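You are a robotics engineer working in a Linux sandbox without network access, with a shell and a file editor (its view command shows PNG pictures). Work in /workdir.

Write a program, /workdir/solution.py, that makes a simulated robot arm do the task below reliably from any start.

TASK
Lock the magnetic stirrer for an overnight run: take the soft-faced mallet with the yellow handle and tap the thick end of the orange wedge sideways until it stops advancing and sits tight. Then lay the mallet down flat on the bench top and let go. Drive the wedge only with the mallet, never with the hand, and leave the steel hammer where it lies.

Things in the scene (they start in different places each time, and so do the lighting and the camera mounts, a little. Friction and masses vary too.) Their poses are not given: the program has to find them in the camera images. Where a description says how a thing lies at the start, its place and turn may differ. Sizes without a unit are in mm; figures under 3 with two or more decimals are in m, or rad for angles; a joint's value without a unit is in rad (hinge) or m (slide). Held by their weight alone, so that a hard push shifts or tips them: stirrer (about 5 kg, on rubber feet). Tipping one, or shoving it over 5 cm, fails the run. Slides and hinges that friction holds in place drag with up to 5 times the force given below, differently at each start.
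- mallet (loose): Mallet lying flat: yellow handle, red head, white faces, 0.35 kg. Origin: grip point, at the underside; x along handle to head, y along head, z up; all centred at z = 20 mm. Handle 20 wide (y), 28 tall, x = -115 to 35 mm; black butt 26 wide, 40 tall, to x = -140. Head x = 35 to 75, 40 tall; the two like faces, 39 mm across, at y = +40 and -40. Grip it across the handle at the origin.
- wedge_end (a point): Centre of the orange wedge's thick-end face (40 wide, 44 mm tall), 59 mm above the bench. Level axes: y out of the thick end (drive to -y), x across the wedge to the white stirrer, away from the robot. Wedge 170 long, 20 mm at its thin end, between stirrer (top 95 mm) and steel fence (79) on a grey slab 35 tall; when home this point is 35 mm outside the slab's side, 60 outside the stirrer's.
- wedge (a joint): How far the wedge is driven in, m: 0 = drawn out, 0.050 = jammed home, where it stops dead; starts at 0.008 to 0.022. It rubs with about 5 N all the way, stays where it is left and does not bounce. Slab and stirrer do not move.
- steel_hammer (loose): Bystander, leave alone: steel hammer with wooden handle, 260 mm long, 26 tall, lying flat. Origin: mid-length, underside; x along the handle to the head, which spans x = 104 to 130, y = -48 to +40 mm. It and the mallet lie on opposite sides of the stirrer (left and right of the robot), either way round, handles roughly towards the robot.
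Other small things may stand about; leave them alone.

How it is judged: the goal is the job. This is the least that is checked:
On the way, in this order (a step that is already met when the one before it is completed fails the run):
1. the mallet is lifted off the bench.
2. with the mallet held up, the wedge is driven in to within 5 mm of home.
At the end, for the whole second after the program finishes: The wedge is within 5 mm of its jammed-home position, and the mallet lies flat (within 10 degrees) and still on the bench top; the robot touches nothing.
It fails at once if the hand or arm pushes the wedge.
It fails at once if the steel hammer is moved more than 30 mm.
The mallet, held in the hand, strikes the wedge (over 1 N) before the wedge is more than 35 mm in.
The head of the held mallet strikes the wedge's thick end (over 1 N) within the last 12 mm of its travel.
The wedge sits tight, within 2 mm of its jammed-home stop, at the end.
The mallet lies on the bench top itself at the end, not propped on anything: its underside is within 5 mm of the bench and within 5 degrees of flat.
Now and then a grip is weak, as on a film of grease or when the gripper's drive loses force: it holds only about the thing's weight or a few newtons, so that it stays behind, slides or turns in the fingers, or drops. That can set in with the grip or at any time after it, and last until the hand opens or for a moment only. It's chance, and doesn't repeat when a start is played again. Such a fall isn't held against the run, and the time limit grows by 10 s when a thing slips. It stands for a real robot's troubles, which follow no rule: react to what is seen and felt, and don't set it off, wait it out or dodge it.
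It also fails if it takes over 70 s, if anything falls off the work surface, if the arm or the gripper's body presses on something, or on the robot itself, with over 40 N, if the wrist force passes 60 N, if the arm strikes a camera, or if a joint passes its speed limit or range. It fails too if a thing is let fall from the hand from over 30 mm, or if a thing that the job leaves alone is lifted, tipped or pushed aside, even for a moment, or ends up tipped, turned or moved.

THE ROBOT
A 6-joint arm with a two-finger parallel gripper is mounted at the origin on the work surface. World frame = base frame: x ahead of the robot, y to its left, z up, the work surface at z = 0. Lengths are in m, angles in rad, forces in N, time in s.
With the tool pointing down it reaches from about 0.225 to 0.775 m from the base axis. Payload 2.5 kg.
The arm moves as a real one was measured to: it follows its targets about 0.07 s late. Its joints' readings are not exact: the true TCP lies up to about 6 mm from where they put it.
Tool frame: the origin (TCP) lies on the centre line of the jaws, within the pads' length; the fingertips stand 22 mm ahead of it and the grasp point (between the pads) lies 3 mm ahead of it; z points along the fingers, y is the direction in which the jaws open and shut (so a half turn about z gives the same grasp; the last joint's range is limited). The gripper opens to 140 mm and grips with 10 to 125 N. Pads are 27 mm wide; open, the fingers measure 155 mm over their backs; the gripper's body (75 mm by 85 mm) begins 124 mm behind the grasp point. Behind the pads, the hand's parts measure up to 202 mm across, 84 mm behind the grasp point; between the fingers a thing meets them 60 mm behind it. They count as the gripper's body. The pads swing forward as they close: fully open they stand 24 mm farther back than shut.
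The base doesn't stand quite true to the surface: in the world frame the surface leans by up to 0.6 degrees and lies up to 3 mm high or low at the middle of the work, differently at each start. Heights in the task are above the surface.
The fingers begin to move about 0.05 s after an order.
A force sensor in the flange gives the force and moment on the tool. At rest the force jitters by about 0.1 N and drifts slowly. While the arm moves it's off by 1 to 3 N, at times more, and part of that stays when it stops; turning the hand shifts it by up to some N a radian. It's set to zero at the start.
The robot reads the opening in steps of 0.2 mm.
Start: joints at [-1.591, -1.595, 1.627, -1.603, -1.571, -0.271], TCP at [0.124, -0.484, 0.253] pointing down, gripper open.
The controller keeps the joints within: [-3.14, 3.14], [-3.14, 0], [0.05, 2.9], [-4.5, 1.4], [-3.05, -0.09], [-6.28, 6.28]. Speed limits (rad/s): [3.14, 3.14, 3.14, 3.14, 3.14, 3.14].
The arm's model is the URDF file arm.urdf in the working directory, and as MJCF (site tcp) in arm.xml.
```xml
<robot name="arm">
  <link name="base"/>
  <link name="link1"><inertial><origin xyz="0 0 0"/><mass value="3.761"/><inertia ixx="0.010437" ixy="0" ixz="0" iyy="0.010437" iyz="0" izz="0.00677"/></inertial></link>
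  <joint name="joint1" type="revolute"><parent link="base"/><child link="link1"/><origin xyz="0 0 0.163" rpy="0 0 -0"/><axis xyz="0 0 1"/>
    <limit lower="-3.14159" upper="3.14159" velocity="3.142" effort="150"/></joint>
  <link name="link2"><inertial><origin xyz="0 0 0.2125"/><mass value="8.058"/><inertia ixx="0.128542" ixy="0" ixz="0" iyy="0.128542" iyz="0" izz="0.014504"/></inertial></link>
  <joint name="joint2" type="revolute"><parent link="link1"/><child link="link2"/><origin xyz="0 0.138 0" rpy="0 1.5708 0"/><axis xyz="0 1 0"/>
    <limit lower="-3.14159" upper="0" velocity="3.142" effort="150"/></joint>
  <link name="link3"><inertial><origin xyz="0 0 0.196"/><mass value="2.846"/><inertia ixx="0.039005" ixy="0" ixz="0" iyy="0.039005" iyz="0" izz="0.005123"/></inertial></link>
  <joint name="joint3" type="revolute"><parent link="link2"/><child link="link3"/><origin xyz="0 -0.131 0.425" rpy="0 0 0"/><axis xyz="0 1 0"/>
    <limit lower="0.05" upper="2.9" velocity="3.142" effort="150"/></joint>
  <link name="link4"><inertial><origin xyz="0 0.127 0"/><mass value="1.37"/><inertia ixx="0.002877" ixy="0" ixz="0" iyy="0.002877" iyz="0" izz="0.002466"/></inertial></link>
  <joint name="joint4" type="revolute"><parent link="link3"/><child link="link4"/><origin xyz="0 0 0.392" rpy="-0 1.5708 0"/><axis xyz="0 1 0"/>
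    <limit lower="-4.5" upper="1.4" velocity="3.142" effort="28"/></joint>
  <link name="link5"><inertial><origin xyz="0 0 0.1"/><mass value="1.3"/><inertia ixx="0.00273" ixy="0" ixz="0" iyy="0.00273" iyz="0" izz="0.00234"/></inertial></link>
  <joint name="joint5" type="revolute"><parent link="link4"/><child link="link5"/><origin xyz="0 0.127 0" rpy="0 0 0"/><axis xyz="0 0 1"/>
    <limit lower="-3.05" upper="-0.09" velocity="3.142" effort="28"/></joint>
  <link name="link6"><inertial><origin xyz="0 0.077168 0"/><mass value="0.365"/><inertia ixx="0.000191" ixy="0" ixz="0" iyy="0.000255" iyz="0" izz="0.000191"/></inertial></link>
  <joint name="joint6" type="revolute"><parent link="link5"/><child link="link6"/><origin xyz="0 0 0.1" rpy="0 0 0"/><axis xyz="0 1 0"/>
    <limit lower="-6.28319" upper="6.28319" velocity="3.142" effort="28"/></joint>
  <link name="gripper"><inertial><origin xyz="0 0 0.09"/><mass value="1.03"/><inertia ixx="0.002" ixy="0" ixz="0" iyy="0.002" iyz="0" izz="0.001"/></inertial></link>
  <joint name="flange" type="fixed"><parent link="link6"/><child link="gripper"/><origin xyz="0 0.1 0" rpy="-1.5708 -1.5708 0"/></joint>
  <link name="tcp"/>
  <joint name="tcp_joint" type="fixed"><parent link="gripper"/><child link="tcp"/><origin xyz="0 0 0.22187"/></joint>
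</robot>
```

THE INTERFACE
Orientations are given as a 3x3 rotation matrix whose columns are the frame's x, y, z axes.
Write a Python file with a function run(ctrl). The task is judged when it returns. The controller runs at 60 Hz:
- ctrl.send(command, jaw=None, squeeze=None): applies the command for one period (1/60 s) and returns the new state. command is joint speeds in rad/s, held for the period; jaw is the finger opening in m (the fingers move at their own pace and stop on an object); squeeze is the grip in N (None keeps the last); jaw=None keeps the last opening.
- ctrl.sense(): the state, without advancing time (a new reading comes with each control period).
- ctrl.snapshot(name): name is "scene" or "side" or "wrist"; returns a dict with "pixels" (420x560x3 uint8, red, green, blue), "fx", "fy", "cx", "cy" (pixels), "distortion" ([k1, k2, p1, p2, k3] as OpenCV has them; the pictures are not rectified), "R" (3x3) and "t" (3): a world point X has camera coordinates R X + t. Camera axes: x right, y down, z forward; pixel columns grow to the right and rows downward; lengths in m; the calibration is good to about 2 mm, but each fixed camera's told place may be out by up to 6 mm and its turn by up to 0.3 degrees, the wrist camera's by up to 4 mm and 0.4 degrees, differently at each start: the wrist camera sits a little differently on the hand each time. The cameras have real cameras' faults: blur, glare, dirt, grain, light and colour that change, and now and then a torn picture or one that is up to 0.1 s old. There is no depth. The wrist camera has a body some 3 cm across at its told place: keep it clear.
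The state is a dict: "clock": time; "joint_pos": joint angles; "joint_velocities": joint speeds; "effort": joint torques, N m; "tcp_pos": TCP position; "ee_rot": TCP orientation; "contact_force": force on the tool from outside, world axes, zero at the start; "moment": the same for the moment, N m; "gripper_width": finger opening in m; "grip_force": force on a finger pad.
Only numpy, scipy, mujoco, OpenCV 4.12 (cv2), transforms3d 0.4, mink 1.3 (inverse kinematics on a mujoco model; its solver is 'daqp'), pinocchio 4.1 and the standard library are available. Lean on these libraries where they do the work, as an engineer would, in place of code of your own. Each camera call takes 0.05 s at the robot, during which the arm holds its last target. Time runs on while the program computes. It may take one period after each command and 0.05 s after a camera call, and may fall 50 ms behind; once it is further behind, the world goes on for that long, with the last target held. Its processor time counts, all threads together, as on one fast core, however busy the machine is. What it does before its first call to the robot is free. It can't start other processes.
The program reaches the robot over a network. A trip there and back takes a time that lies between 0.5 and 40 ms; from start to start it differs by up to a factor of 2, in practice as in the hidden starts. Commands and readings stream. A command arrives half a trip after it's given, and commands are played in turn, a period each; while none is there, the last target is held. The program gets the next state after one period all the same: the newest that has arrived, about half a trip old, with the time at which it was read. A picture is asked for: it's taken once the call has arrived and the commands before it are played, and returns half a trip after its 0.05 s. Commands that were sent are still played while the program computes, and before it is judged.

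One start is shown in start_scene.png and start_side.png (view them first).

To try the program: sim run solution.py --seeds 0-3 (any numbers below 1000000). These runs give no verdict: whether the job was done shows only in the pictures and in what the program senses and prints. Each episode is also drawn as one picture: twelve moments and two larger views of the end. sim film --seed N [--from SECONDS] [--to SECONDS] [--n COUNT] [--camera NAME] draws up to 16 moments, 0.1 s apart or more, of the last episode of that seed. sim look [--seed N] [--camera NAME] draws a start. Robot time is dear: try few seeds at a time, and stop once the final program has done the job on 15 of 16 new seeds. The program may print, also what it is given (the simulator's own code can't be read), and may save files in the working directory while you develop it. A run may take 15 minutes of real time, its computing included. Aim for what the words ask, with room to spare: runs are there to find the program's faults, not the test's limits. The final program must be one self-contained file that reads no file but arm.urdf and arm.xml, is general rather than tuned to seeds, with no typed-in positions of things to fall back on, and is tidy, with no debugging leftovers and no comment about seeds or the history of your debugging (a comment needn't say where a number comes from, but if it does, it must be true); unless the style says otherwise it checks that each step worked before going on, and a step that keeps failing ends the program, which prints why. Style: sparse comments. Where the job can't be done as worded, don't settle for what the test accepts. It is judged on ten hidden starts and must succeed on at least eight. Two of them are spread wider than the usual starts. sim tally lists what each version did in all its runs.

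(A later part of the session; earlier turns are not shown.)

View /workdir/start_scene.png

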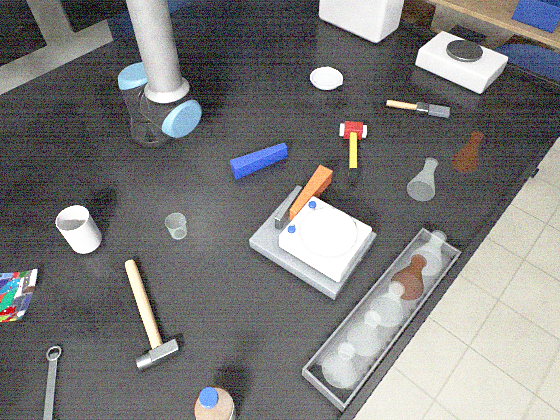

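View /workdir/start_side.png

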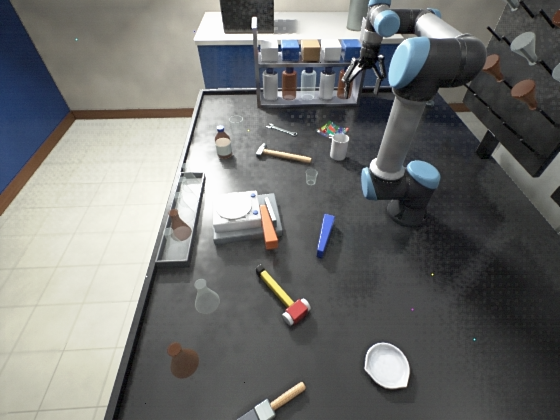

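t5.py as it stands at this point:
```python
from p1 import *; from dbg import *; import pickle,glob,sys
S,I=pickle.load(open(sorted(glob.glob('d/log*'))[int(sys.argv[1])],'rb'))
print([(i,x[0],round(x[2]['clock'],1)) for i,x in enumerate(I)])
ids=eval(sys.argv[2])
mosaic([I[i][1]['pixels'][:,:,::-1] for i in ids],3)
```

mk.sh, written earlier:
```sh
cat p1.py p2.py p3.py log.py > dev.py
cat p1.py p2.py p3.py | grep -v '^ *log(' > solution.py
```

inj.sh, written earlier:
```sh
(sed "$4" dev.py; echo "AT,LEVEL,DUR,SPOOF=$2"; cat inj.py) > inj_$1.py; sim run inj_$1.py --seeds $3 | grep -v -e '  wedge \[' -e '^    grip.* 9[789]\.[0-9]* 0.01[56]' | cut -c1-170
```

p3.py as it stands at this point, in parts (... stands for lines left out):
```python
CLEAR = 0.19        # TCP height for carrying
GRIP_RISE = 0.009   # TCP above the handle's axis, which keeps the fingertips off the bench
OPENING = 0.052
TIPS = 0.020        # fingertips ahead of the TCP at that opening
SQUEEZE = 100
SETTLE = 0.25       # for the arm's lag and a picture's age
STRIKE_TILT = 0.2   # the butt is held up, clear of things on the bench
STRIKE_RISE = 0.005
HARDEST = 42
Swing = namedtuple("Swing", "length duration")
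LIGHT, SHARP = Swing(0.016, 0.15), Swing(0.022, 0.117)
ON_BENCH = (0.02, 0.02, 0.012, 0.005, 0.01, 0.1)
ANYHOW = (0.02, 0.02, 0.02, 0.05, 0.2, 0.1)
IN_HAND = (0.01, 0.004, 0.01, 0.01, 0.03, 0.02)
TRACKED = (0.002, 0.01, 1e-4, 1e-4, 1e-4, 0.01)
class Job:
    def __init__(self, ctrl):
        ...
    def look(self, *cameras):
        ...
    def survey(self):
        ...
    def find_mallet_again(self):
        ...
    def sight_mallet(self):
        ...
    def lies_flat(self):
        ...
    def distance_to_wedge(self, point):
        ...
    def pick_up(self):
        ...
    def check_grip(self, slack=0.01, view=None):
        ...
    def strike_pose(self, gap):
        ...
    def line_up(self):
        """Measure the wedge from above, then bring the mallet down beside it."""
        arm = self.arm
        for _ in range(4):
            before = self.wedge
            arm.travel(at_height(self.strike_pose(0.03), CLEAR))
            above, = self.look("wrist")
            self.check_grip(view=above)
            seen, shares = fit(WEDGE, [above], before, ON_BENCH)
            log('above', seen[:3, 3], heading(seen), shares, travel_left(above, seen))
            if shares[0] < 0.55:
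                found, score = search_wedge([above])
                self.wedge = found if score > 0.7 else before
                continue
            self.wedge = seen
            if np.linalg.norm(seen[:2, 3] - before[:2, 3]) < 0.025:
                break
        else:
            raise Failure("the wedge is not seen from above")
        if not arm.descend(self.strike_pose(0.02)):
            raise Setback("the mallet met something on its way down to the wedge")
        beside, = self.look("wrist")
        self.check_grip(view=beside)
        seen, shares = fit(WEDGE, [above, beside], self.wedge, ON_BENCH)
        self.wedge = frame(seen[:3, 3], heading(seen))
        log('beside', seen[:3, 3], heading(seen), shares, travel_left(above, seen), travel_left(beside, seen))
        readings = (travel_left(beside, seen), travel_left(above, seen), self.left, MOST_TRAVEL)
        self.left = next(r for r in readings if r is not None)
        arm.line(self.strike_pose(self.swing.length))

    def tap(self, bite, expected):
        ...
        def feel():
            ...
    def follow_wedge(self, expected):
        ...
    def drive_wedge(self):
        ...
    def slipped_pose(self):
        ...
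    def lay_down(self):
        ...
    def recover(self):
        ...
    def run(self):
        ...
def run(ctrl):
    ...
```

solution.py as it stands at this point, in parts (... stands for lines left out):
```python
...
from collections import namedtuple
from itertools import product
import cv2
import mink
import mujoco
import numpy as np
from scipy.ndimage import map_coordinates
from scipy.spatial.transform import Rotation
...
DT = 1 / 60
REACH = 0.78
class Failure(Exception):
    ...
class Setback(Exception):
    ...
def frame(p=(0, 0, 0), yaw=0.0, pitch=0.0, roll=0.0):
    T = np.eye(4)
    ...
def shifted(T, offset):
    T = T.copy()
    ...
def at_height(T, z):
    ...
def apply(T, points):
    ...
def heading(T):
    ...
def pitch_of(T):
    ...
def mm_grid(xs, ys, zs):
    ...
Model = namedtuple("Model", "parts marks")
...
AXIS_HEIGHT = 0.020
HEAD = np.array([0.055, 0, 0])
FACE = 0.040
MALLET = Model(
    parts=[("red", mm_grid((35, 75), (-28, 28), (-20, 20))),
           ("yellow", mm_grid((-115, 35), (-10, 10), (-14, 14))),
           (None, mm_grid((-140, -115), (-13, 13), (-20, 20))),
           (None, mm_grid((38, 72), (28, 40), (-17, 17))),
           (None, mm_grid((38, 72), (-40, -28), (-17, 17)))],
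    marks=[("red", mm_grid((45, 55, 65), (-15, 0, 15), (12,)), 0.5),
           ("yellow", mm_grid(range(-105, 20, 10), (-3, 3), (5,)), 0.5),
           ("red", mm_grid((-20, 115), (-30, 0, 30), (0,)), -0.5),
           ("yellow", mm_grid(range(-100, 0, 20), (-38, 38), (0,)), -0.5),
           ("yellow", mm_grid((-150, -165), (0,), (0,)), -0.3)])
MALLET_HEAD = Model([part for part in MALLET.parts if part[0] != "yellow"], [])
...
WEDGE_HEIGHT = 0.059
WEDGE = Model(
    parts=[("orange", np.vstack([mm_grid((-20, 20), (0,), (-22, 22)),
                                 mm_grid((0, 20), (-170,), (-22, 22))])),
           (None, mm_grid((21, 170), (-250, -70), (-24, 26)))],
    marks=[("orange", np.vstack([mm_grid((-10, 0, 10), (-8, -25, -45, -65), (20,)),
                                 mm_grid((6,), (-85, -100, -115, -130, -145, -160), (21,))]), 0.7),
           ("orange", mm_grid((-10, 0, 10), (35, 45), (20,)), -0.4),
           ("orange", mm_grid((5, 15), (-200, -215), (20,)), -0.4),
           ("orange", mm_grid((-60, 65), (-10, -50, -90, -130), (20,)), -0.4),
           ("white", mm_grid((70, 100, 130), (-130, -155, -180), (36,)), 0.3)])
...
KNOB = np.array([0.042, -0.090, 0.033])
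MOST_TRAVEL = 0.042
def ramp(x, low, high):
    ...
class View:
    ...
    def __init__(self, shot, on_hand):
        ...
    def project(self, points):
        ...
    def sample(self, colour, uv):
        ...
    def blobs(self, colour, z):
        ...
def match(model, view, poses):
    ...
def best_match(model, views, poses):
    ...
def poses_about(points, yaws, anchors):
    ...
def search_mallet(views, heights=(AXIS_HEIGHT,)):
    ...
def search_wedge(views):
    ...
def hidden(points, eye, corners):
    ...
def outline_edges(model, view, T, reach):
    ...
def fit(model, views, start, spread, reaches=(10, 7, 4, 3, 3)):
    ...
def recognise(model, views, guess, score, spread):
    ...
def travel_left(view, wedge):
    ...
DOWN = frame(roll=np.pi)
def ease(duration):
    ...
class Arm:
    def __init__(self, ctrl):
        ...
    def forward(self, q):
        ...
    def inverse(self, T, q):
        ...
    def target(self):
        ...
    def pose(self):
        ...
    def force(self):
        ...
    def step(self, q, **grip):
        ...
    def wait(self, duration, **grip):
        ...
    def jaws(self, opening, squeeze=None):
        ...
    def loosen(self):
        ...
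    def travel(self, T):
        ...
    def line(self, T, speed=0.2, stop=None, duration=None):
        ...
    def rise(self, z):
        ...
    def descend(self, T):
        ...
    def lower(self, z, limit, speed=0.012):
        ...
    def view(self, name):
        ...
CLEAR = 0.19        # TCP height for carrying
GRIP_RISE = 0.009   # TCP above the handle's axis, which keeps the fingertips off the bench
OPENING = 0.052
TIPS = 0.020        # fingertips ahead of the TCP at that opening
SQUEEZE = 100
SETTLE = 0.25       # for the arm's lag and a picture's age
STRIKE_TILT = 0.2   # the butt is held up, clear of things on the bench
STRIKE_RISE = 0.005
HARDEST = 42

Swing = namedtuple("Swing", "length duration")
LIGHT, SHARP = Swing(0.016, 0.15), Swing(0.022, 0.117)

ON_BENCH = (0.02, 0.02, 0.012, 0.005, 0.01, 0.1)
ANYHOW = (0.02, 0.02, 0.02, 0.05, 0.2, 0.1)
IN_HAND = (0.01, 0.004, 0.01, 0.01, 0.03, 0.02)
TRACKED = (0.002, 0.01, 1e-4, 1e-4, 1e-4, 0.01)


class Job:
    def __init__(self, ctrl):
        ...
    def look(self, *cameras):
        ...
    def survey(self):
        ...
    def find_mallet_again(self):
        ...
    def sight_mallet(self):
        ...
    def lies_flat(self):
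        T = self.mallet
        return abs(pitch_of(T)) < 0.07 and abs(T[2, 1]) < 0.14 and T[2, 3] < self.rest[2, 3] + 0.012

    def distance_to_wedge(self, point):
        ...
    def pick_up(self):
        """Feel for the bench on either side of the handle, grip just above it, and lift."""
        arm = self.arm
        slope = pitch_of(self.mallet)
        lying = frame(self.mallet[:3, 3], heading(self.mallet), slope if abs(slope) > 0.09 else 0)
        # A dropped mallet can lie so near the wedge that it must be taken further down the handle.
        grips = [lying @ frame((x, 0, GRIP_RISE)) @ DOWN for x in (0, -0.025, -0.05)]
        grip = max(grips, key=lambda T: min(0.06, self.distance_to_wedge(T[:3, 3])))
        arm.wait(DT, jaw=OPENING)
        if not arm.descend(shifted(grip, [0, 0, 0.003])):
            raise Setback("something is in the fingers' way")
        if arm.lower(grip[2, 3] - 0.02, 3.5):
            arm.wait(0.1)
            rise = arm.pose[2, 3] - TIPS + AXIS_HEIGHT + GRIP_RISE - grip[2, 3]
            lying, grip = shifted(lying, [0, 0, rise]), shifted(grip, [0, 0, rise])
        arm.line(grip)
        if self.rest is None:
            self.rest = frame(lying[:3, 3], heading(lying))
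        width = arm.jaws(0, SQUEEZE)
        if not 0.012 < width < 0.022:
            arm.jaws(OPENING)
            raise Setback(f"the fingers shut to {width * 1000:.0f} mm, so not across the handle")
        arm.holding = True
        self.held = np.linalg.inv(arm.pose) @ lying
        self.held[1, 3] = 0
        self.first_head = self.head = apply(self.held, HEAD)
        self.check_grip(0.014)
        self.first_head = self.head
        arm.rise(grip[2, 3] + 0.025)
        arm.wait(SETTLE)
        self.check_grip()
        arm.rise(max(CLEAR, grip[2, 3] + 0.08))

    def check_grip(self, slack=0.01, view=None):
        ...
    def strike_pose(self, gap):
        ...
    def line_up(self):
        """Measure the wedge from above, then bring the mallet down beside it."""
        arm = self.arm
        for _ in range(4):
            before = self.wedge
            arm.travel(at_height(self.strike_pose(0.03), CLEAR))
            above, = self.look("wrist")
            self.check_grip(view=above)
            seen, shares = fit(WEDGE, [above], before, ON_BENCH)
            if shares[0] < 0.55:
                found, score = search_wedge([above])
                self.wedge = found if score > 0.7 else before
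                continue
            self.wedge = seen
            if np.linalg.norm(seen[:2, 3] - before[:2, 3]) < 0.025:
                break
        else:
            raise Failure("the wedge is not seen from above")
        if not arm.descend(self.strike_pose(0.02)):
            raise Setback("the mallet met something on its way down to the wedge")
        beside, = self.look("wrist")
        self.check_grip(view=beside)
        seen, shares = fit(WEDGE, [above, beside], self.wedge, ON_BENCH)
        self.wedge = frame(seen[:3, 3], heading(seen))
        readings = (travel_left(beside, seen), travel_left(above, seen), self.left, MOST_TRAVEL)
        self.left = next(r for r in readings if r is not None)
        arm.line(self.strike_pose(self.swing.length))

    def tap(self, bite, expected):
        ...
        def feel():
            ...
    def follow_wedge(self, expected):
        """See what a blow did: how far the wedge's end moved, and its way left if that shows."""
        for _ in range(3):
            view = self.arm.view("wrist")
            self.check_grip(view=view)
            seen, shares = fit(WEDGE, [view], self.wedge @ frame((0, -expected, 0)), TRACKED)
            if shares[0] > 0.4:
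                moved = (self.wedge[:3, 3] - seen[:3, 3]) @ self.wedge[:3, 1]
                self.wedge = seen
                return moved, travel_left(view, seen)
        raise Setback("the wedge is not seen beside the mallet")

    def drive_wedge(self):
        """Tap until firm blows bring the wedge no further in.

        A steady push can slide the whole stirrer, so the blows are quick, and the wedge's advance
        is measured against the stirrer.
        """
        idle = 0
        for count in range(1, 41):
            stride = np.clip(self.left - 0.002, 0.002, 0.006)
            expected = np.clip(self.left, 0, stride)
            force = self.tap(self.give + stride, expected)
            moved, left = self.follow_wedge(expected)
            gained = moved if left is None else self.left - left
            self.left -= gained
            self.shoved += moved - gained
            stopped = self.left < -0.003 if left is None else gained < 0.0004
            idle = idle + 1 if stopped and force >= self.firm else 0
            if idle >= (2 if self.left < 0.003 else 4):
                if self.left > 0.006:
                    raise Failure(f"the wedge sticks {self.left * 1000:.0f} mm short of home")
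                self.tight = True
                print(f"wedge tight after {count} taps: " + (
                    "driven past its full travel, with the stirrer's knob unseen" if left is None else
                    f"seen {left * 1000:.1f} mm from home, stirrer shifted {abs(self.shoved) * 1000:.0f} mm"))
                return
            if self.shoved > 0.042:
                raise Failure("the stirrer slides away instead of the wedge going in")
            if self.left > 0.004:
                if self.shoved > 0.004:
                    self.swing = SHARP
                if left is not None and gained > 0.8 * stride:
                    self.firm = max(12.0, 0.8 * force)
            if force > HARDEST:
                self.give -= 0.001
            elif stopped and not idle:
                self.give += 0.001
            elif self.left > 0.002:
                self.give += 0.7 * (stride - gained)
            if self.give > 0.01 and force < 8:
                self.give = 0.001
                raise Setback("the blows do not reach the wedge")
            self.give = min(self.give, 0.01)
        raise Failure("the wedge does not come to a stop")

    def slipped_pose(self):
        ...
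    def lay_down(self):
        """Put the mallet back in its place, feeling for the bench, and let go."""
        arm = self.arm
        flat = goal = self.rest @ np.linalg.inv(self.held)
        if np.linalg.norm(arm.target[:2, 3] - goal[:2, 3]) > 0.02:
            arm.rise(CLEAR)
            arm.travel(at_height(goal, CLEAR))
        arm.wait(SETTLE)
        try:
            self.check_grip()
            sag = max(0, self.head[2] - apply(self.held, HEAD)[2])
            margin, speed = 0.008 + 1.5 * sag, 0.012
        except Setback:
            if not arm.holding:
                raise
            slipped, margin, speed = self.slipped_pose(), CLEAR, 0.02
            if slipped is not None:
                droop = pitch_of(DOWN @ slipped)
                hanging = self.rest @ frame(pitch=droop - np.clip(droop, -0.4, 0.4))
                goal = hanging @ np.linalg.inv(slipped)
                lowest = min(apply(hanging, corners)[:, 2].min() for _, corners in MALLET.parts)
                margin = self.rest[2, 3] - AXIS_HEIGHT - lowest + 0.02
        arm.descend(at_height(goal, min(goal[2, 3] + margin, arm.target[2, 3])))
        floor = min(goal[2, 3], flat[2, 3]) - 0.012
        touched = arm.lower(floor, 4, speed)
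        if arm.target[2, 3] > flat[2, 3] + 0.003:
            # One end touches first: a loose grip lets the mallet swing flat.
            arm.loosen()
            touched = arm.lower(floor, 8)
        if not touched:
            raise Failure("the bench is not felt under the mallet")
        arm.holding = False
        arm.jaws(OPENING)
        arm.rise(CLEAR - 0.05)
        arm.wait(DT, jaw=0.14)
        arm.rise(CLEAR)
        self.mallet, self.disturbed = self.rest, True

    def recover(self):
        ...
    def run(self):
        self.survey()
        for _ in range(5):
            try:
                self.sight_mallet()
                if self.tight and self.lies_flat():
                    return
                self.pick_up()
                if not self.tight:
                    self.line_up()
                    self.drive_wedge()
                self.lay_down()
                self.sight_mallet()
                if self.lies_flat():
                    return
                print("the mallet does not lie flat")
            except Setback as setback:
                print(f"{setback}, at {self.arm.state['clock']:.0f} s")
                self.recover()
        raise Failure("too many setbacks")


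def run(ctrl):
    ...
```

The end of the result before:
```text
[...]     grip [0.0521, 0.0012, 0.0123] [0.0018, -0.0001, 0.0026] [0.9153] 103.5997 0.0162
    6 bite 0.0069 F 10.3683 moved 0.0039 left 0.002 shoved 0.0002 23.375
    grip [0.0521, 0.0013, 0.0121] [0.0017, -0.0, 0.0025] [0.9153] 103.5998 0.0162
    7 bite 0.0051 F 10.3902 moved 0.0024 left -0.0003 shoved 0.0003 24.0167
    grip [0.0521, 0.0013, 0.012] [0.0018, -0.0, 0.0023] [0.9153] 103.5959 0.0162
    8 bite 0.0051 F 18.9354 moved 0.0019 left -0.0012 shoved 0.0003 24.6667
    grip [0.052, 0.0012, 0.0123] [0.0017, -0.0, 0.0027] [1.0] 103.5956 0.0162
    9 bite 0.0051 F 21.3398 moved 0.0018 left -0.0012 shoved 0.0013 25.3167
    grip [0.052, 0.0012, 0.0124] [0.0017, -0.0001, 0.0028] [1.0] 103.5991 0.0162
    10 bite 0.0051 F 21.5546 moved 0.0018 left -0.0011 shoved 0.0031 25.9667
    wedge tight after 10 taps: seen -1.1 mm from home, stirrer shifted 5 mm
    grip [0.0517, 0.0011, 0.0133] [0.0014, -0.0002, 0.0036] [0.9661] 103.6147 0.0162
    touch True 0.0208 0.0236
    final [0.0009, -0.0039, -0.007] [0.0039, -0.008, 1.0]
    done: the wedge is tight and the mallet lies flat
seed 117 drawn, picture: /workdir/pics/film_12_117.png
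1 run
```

```bash
cd /workdir; python t5.py -2 '(9,10,12,15,17,22)'; cp m.png m2.png;  sim film --seed 117 --from 8 --to 18 --n 16 --camera side
```

View /workdir/m2.png

View /workdir/pics/film_12_117.png

```text
[(0, 'scene', 0.1), (1, 'side', 0.1), (2, 'wrist', 1.9), (3, 'wrist', 3.4), (4, 'wrist', 6.7), (5, 'wrist', 7.3), (6, 'wrist', 10.3), (7, 'scene', 10.3), (8, 'side', 10.4), (9, 'wrist', 11.6), (10, 'scene', 11.7), (11, 'side', 11.7), (12, 'wrist', 15.4), (13, 'wrist', 16.0), (14, 'wrist', 17.8), (15, 'wrist', 18.8), (16, 'wrist', 19.6), (17, 'wrist', 20.2), (18, 'wrist', 20.8), (19, 'wrist', 21.4), (20, 'wrist', 22.0), (21, 'wrist', 22.6), (22, 'wrist', 23.3), (23, 'wrist', 23.9), (24, 'wrist', 24.5), (25, 'wrist', 25.1), (26, 'wrist', 25.7), (27, 'wrist', 26.3), (28, 'wrist', 26.9), (29, 'wrist', 28.6), (30, 'wrist', 33.3), (31, 'scene', 33.3), (32, 'side', 33.4)]
picture: /workdir/pics/part_1_117.png
```

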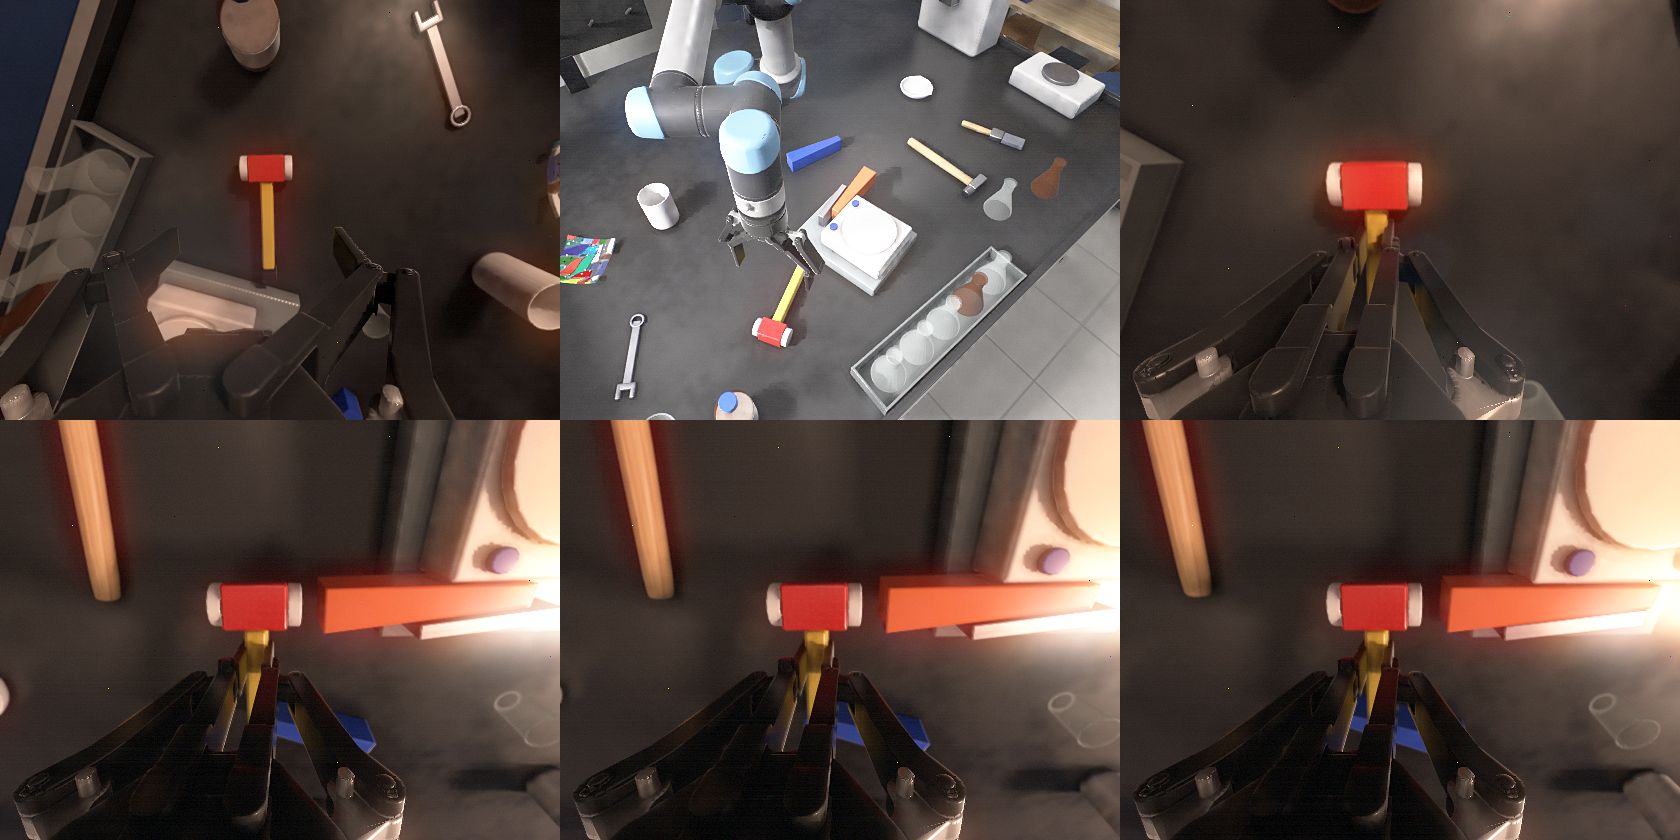

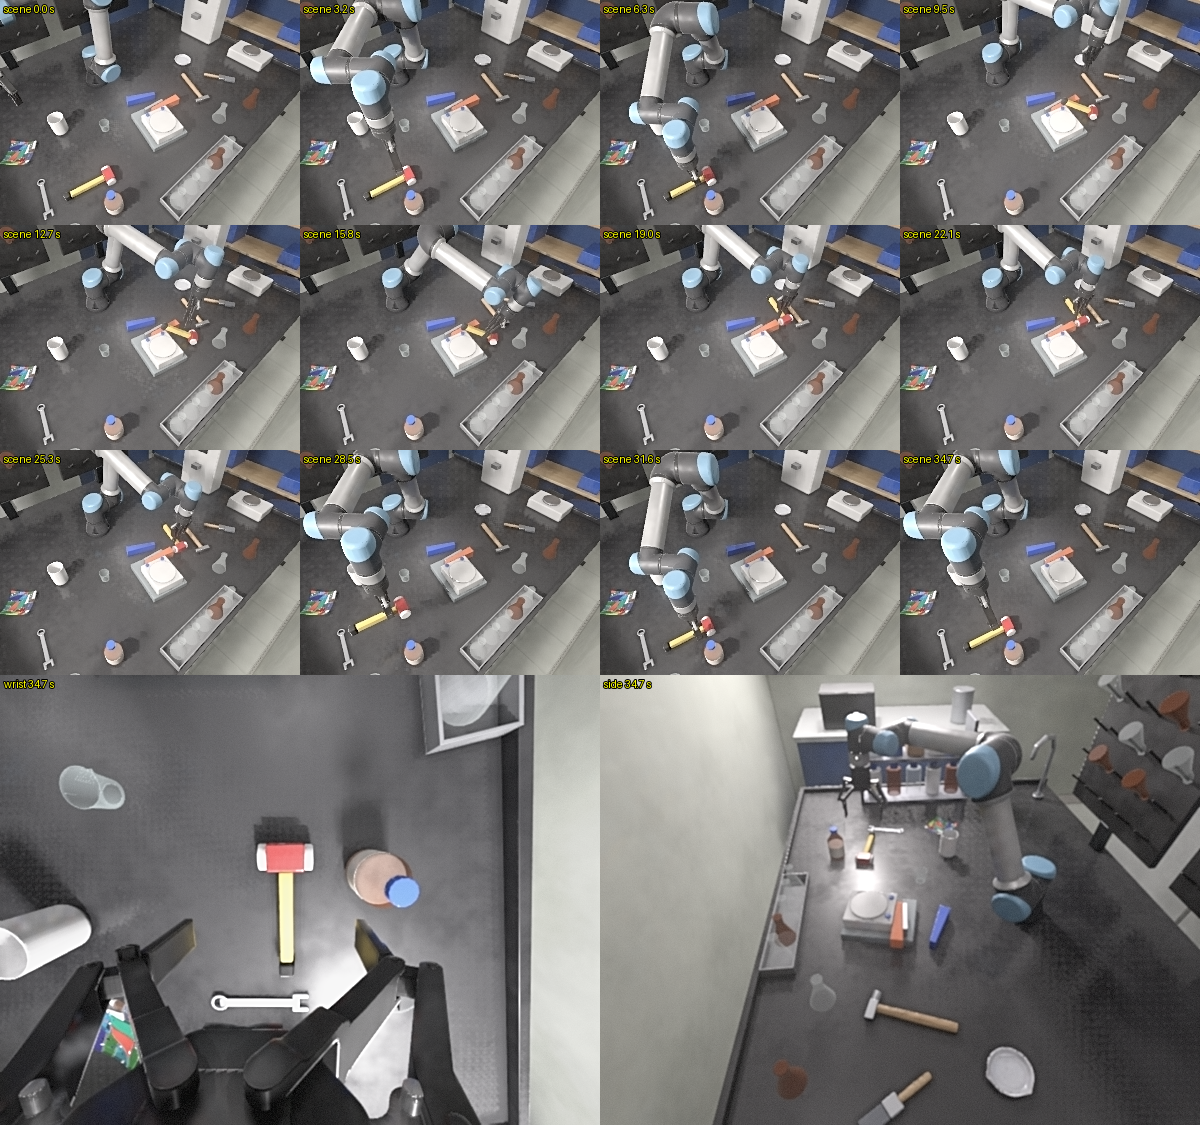

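```bash
cd /workdir; python - <<'E'
s=open('p3.py').read()
s=s.replace('arm.wait(DT, jaw=OPENING)','arm.wait(0.2, jaw=OPENING)').replace('[0, 0, 0.003])):','[0, 0, 0.006])):').replace('grip[2, 3] - 0.02, 3.5','grip[2, 3] - 0.023, 3.5')
s=s.replace('''        arm.rise(CLEAR - 0.05)
        arm.wait(DT, jaw=0.14)
        arm.rise(CLEAR)
''','''        arm.rise(CLEAR)
        arm.wait(0.1, jaw=0.14)
''')
s=s.replace('self.give += 0.7 * (stride - gained)','self.give += np.clip(0.7 * (stride - gained), -0.002, 0.0025)')
s=s.replace('abs(pitch_of(T)) < 0.07','abs(pitch_of(T)) < 0.085')
s=s.replace('''        self.survey()
''','''        self.survey()
        relaid = False
''').replace('''                print("the mallet does not lie flat")
''','''                if relaid:
                    raise Failure("the mallet does not lie flat")
                relaid = True
''')
s=s.replace('''            self.wedge = seen
            if np.linalg.norm(seen[:2, 3] - before[:2, 3]) < 0.025''','''            self.wedge = seen
            if np.linalg.norm(seen[:2, 3] - before[:2, 3]) < 0.025''')
s=s.replace('seen, shares = fit(WEDGE, [above, beside]','seen, _ = fit(WEDGE, [above, beside]').replace("heading(seen), shares, travel_left(above, seen), travel_left(beside","heading(seen), travel_left(above, seen), travel_left(beside")
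s=s.replace('''ON_BENCH =''','''# Spreads for fit(): along x, y, z and about x, y, z.
ON_BENCH =''').replace('HARDEST = 42','HARDEST = 42        # N')
open('p3.py','w').write(s)
E
sh mk.sh; sh inj.sh a "0.95,1.3,0.3,True" 108 ''; sed -n '/the job$/,$p' solution.py
```

```text
seed 108: ran (38.32 s, 0.61 s of it while the program computed)
  peaks (forces smoothed over 0.04 s; joint_speed as a share of its limit): {'wrist_N': 26.52, 'joint_speed': 0.56}
  printed:
    rec 0.9932 [1.0, 1.0, 1.0] [0.4795, 0.1665, 0.0603] -0.1114 0.0003
    rec 0.9687 [0.8, 0.8913, 0.913] [0.3459, 0.3513, 0.0203] 0.7789 0.0017
    bench 0.005
    grip [0.0555, 0.0007, 0.0174] [0.0006, 0.0, 0.0039] [1.0] 104.1611 0.0151
    INJECT 7.2917
    weak at 7.6917 0.020059999999999977 1.1191114783287048
    the mallet fell out of the hand, at 8 s
    rec 0.9973 [0.9333, 0.8864, 0.9333] [0.3217, 0.3311, 0.0189] 0.9254 0.0124
    bench 0.0062
    the mallet fell out of the hand, at 15 s
    rec 0.9956 [1.0, 0.8864, 0.9302] [0.3095, 0.3201, 0.0135] 0.9252 0.0078
    bench 0.0049
    above [0.48, 0.166, 0.0548] -0.1121 [1.0] 0.0374
    beside [0.4799, 0.1661, 0.0546] -0.1117 0.0376 0.0375
    1 bite 0.007 F 9.3112 moved 0.0034 left 0.0339 shoved 0.0 25.25
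    2 bite 0.0087 F 12.6745 moved 0.0051 left 0.0289 shoved -0.0002 25.9083
    3 bite 0.0094 F 13.331 moved 0.0056 left 0.0234 shoved -0.0002 26.5583
    4 bite 0.0097 F 12.2242 moved 0.0059 left 0.0177 shoved -0.0001 27.2083
    5 bite 0.0099 F 13.2116 moved 0.0059 left 0.0118 shoved 0.0001 27.8583
    6 bite 0.01 F 12.4792 moved 0.0061 left 0.0057 shoved 0.0001 28.5083
    7 bite 0.0077 F 8.2938 moved 0.0039 left 0.0018 shoved 0.0002 29.1583
    8 bite 0.0059 F 11.3647 moved 0.0022 left -0.0004 shoved 0.0002 29.8083
    9 bite 0.0059 F 21.6089 moved 0.0012 left -0.0004 shoved 0.0002 30.4667
    10 bite 0.0059 F 21.2788 moved 0.0012 left -0.0003 shoved 0.0014 31.1167
    wedge tight after 10 taps: seen -0.3 mm from home, stirrer shifted 3 mm
    touch True 0.0295 0.029
    final [0.0001, -0.0007, -0.0042] [-0.0089, -0.0101, 0.9999]
    done: the wedge is tight and the mallet lies flat
seed 108 drawn, picture: /workdir/pics/film_13_108.png
1 run
# ---------------------------------------------------------------- the job

CLEAR = 0.19        # TCP height for carrying
GRIP_RISE = 0.009   # TCP above the handle's axis, which keeps the fingertips off the bench
OPENING = 0.052
TIPS = 0.020        # fingertips ahead of the TCP at that opening
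SQUEEZE = 100
SETTLE = 0.25       # for the arm's lag and a picture's age
STRIKE_TILT = 0.2   # the butt is held up, clear of things on the bench
STRIKE_RISE = 0.005
HARDEST = 42        # N

Swing = namedtuple("Swing", "length duration")
LIGHT, SHARP = Swing(0.016, 0.15), Swing(0.022, 0.117)

# Spreads for fit(): along x, y, z and about x, y, z.
ON_BENCH = (0.02, 0.02, 0.012, 0.005, 0.01, 0.1)
ANYHOW = (0.02, 0.02, 0.02, 0.05, 0.2, 0.1)
IN_HAND = (0.01, 0.004, 0.01, 0.01, 0.03, 0.02)
TRACKED = (0.002, 0.01, 1e-4, 1e-4, 1e-4, 0.01)


class Job:
    def __init__(self, ctrl):
        self.arm = Arm(ctrl)
        self.wedge = None       # pose in the world
        self.mallet = None      # pose in the world, when last seen lying
        self.rest = None        # where the mallet lay at the start, so a free place for it
        self.disturbed = False  # the mallet may lie propped on something
        self.held = None        # the mallet's pose in the tool frame, as gripped
        self.first_head = None  # its head in the tool frame, as seen when gripped
        self.head = None        # the same, as last seen
        self.left = None        # the wedge's way to home
        self.shoved = 0.0       # how far the stirrer has given way
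        self.swing = LIGHT
        self.give = 0.001       # how much of a blow's depth the arm and the grip absorb
        self.firm = 12.0        # a blow this hard moves the wedge, unless it is home
        self.tight = False

    def look(self, *cameras):
        self.arm.wait(SETTLE)
        return [self.arm.view(name) for name in cameras]

    def survey(self):
        """Find the wedge and the mallet, from the fixed cameras and from above."""
        fixed = [self.arm.view("scene"), self.arm.view("side")]
        for bearing in (0, 0.6, -0.6):
            self.arm.travel(frame(yaw=bearing) @ frame((0.45, 0, 0.28)) @ DOWN)
            views = self.look("wrist") + fixed
            if self.wedge is None:
                self.wedge = recognise(WEDGE, views, *search_wedge(views), ON_BENCH)
            if self.mallet is None:
                self.mallet = recognise(MALLET, views, *search_mallet(views), ON_BENCH)
            if self.wedge is not None and self.mallet is not None:
                return
            fixed = [self.arm.view("scene"), self.arm.view("side")]
        raise Failure(f"cannot find the {'wedge' if self.wedge is None else 'mallet'}")

    def find_mallet_again(self):
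        arm = self.arm
        arm.rise(0.26)
        arm.jaws(0.14)
        for bearing in (None, 0, 0.6, -0.6):
            if bearing is not None:
                arm.travel(frame(yaw=bearing) @ frame((0.4, 0, 0.28)) @ DOWN)
            views = self.look("wrist", "scene", "side")
            found = recognise(MALLET, views, *search_mallet(views, (0.02, 0.06, 0.115)), ANYHOW)
            if found is not None:
                self.mallet, self.disturbed = found, True
                return
        raise Failure("cannot find the mallet again")

    def sight_mallet(self):
        """Measure the lying mallet from straight above."""
        for _ in range(4):
            before = self.mallet
            hover = frame(before[:3, 3], heading(before)) @ DOWN
            self.arm.travel(at_height(hover, max(CLEAR, before[2, 3] + 0.15)))
            views = self.look("wrist", "scene", "side") if self.disturbed else self.look("wrist")
            seen, shares = fit(MALLET, views, before, ANYHOW if self.disturbed else ON_BENCH)
            if shares[0] < 0.55:
                found, score = search_mallet(views, (before[2, 3],))
                self.mallet = found if score > 0.6 else before
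                continue
            self.mallet = seen
            if np.linalg.norm(seen[:2, 3] - before[:2, 3]) < 0.02:
                return
        raise Setback("the mallet is not seen from above")

    def lies_flat(self):
        T = self.mallet
        return abs(pitch_of(T)) < 0.085 and abs(T[2, 1]) < 0.14 and T[2, 3] < self.rest[2, 3] + 0.012

    def distance_to_wedge(self, point):
        x, y, _ = apply(np.linalg.inv(self.wedge), point)
        return np.hypot(x, y - np.clip(y, -0.17, 0))

    def pick_up(self):
        """Feel for the bench on either side of the handle, grip just above it, and lift."""
        arm = self.arm
        slope = pitch_of(self.mallet)
        lying = frame(self.mallet[:3, 3], heading(self.mallet), slope if abs(slope) > 0.09 else 0)
        # A dropped mallet can lie so near the wedge that it must be taken further down the handle.
        grips = [lying @ frame((x, 0, GRIP_RISE)) @ DOWN for x in (0, -0.025, -0.05)]
        grip = max(grips, key=lambda T: min(0.06, self.distance_to_wedge(T[:3, 3])))
        arm.wait(0.2, jaw=OPENING)
        if not arm.descend(shifted(grip, [0, 0, 0.006])):
            raise Setback("something is in the fingers' way")
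        if arm.lower(grip[2, 3] - 0.023, 3.5):
            arm.wait(0.1)
            rise = arm.pose[2, 3] - TIPS + AXIS_HEIGHT + GRIP_RISE - grip[2, 3]
            lying, grip = shifted(lying, [0, 0, rise]), shifted(grip, [0, 0, rise])
        arm.line(grip)
        if self.rest is None:
            self.rest = frame(lying[:3, 3], heading(lying))
        width = arm.jaws(0, SQUEEZE)
        if not 0.012 < width < 0.022:
            arm.jaws(OPENING)
            raise Setback(f"the fingers shut to {width * 1000:.0f} mm, so not across the handle")
        arm.holding = True
        self.held = np.linalg.inv(arm.pose) @ lying
        self.held[1, 3] = 0
        self.first_head = self.head = apply(self.held, HEAD)
        self.check_grip(0.014)
        self.first_head = self.head
        arm.rise(grip[2, 3] + 0.025)
        arm.wait(SETTLE)
        self.check_grip()
        arm.rise(max(CLEAR, grip[2, 3] + 0.08))

    def check_grip(self, slack=0.01, view=None):
        """See that the mallet sits in the hand much as it was gripped, and note where its head is."""
        arm = self.arm
        for _ in range(3):
            view = view or arm.view("wrist")
            start = shifted(self.held, self.head - apply(self.held, HEAD))
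            seen, shares = fit(MALLET_HEAD, [view], arm.pose @ start, IN_HAND)
            head = apply(np.linalg.inv(arm.pose) @ seen, HEAD)
            if arm.state["grip_force"] < SQUEEZE / 3:
                raise Setback("the grip has gone weak")
            if shares[0] > 0.5 and np.linalg.norm(head - self.first_head) < slack:
                self.head = head
                return
            view = None
        raise Setback("the mallet has slipped in the fingers")

    def strike_pose(self, gap):
        """The tool pose that puts the mallet's face this far outside the wedge's thick end."""
        aim = frame(self.wedge[:3, 3], heading(self.wedge))
        return aim @ frame((0, FACE + gap, STRIKE_RISE), pitch=STRIKE_TILT) @ DOWN @ frame(-self.head)

    def line_up(self):
        """Measure the wedge from above, then bring the mallet down beside it."""
        arm = self.arm
        for _ in range(4):
            before = self.wedge
            arm.travel(at_height(self.strike_pose(0.03), CLEAR))
            above, = self.look("wrist")
            self.check_grip(view=above)
            seen, shares = fit(WEDGE, [above], before, ON_BENCH)
            if shares[0] < 0.55:
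                found, score = search_wedge([above])
                self.wedge = found if score > 0.7 else before
                continue
            self.wedge = seen
            if np.linalg.norm(seen[:2, 3] - before[:2, 3]) < 0.025:
                break
        else:
            raise Failure("the wedge is not seen from above")
        if not arm.descend(self.strike_pose(0.02)):
            raise Setback("the mallet met something on its way down to the wedge")
        beside, = self.look("wrist")
        self.check_grip(view=beside)
        seen, _ = fit(WEDGE, [above, beside], self.wedge, ON_BENCH)
        self.wedge = frame(seen[:3, 3], heading(seen))
        readings = (travel_left(beside, seen), travel_left(above, seen), self.left, MOST_TRAVEL)
        self.left = next(r for r in readings if r is not None)
        arm.line(self.strike_pose(self.swing.length))

    def tap(self, bite, expected):
        """One quick blow, aimed a bite past the wedge's end; returns its peak force."""
        arm = self.arm
        outward, rest, forces = self.wedge[:3, 1], arm.wait(0.05), []

        def feel():
            forces.append((arm.force - rest) @ outward)

        arm.line(self.strike_pose(-bite), duration=self.swing.duration, stop=feel)
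        arm.line(self.strike_pose(self.swing.length - expected), duration=0.18, stop=feel)
        arm.wait(0.2)
        return max(forces)

    def follow_wedge(self, expected):
        """See what a blow did: how far the wedge's end moved, and its way left if that shows."""
        for _ in range(3):
            view = self.arm.view("wrist")
            self.check_grip(view=view)
            seen, shares = fit(WEDGE, [view], self.wedge @ frame((0, -expected, 0)), TRACKED)
            if shares[0] > 0.4:
                moved = (self.wedge[:3, 3] - seen[:3, 3]) @ self.wedge[:3, 1]
                self.wedge = seen
                return moved, travel_left(view, seen)
        raise Setback("the wedge is not seen beside the mallet")

    def drive_wedge(self):
        """Tap until firm blows bring the wedge no further in.

        A steady push can slide the whole stirrer, so the blows are quick, and the wedge's advance
        is measured against the stirrer.
        """
        idle = 0
        for count in range(1, 41):
            stride = np.clip(self.left - 0.002, 0.002, 0.006)
            expected = np.clip(self.left, 0, stride)
            force = self.tap(self.give + stride, expected)
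            moved, left = self.follow_wedge(expected)
            gained = moved if left is None else self.left - left
            self.left -= gained
            self.shoved += moved - gained
            stopped = self.left < -0.003 if left is None else gained < 0.0004
            idle = idle + 1 if stopped and force >= self.firm else 0
            if idle >= (2 if self.left < 0.003 else 4):
                if self.left > 0.006:
                    raise Failure(f"the wedge sticks {self.left * 1000:.0f} mm short of home")
                self.tight = True
                print(f"wedge tight after {count} taps: " + (
                    "driven past its full travel, with the stirrer's knob unseen" if left is None else
                    f"seen {left * 1000:.1f} mm from home, stirrer shifted {abs(self.shoved) * 1000:.0f} mm"))
                return
            if self.shoved > 0.042:
                raise Failure("the stirrer slides away instead of the wedge going in")
            if self.left > 0.004:
                if self.shoved > 0.004:
                    self.swing = SHARP
                if left is not None and gained > 0.8 * stride:
                    self.firm = max(12.0, 0.8 * force)
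            if force > HARDEST:
                self.give -= 0.001
            elif stopped and not idle:
                self.give += 0.001
            elif self.left > 0.002:
                self.give += np.clip(0.7 * (stride - gained), -0.002, 0.0025)
            if self.give > 0.01 and force < 8:
                self.give = 0.001
                raise Setback("the blows do not reach the wedge")
            self.give = min(self.give, 0.01)
        raise Failure("the wedge does not come to a stop")

    def slipped_pose(self):
        """The mallet's pose in the tool frame after a slip, or None if it cannot be made out."""
        views = self.look("wrist", "scene", "side")
        hand = self.arm.pose
        slips = product(np.arange(-0.02, 0.061, 0.01), np.arange(-0.024, 0.01, 0.008), range(-20, 91, 10))
        poses = np.array([hand @ self.held @ frame((x, 0, z), pitch=np.radians(a)) for x, z, a in slips])
        start, score = best_match(MALLET, views, poses)
        seen, shares = fit(MALLET, views, start, (0.01, 0.002, 0.01, 0.01, 0.2, 0.02))
        return np.linalg.inv(hand) @ seen if score > 0.5 and max(shares) > 0.35 else None

    def lay_down(self):
        """Put the mallet back in its place, feeling for the bench, and let go."""
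        arm = self.arm
        flat = goal = self.rest @ np.linalg.inv(self.held)
        if np.linalg.norm(arm.target[:2, 3] - goal[:2, 3]) > 0.02:
            arm.rise(CLEAR)
            arm.travel(at_height(goal, CLEAR))
        arm.wait(SETTLE)
        try:
            self.check_grip()
            sag = max(0, self.head[2] - apply(self.held, HEAD)[2])
            margin, speed = 0.008 + 1.5 * sag, 0.012
        except Setback:
            if not arm.holding:
                raise
            slipped, margin, speed = self.slipped_pose(), CLEAR, 0.02
            if slipped is not None:
                droop = pitch_of(DOWN @ slipped)
                hanging = self.rest @ frame(pitch=droop - np.clip(droop, -0.4, 0.4))
                goal = hanging @ np.linalg.inv(slipped)
                lowest = min(apply(hanging, corners)[:, 2].min() for _, corners in MALLET.parts)
                margin = self.rest[2, 3] - AXIS_HEIGHT - lowest + 0.02
        arm.descend(at_height(goal, min(goal[2, 3] + margin, arm.target[2, 3])))
        floor = min(goal[2, 3], flat[2, 3]) - 0.012
        touched = arm.lower(floor, 4, speed)
        if arm.target[2, 3] > flat[2, 3] + 0.003:
            # One end touches first: a loose grip lets the mallet swing flat.
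            arm.loosen()
            touched = arm.lower(floor, 8)
        if not touched:
            raise Failure("the bench is not felt under the mallet")
        arm.holding = False
        arm.jaws(OPENING)
        arm.rise(CLEAR)
        arm.wait(0.1, jaw=0.14)
        self.mallet, self.disturbed = self.rest, True

    def recover(self):
        """Get the hand free and learn where the mallet is."""
        if self.arm.holding:
            try:
                self.lay_down()
                return
            except Setback as setback:
                print(setback)
        self.find_mallet_again()

    def run(self):
        self.survey()
        relaid = False
        for _ in range(5):
            try:
                self.sight_mallet()
                if self.tight and self.lies_flat():
                    return
                self.pick_up()
                if not self.tight:
                    self.line_up()
                    self.drive_wedge()
                self.lay_down()
                self.sight_mallet()
                if self.lies_flat():
                    return
                if relaid:
                    raise Failure("the mallet does not lie flat")
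                relaid = True
            except Setback as setback:
                print(f"{setback}, at {self.arm.state['clock']:.0f} s")
                self.recover()
        raise Failure("too many setbacks")


def run(ctrl):
    job = Job(ctrl)
    try:
        job.run()
        print("done: the wedge is tight and the mallet lies flat")
    except Failure as failure:
        print(f"stopped: {failure}")
        if job.arm.holding:
            try:
                job.lay_down()
            except (Failure, Setback) as trouble:
                print(f"the mallet could not be put back: {trouble}")
```

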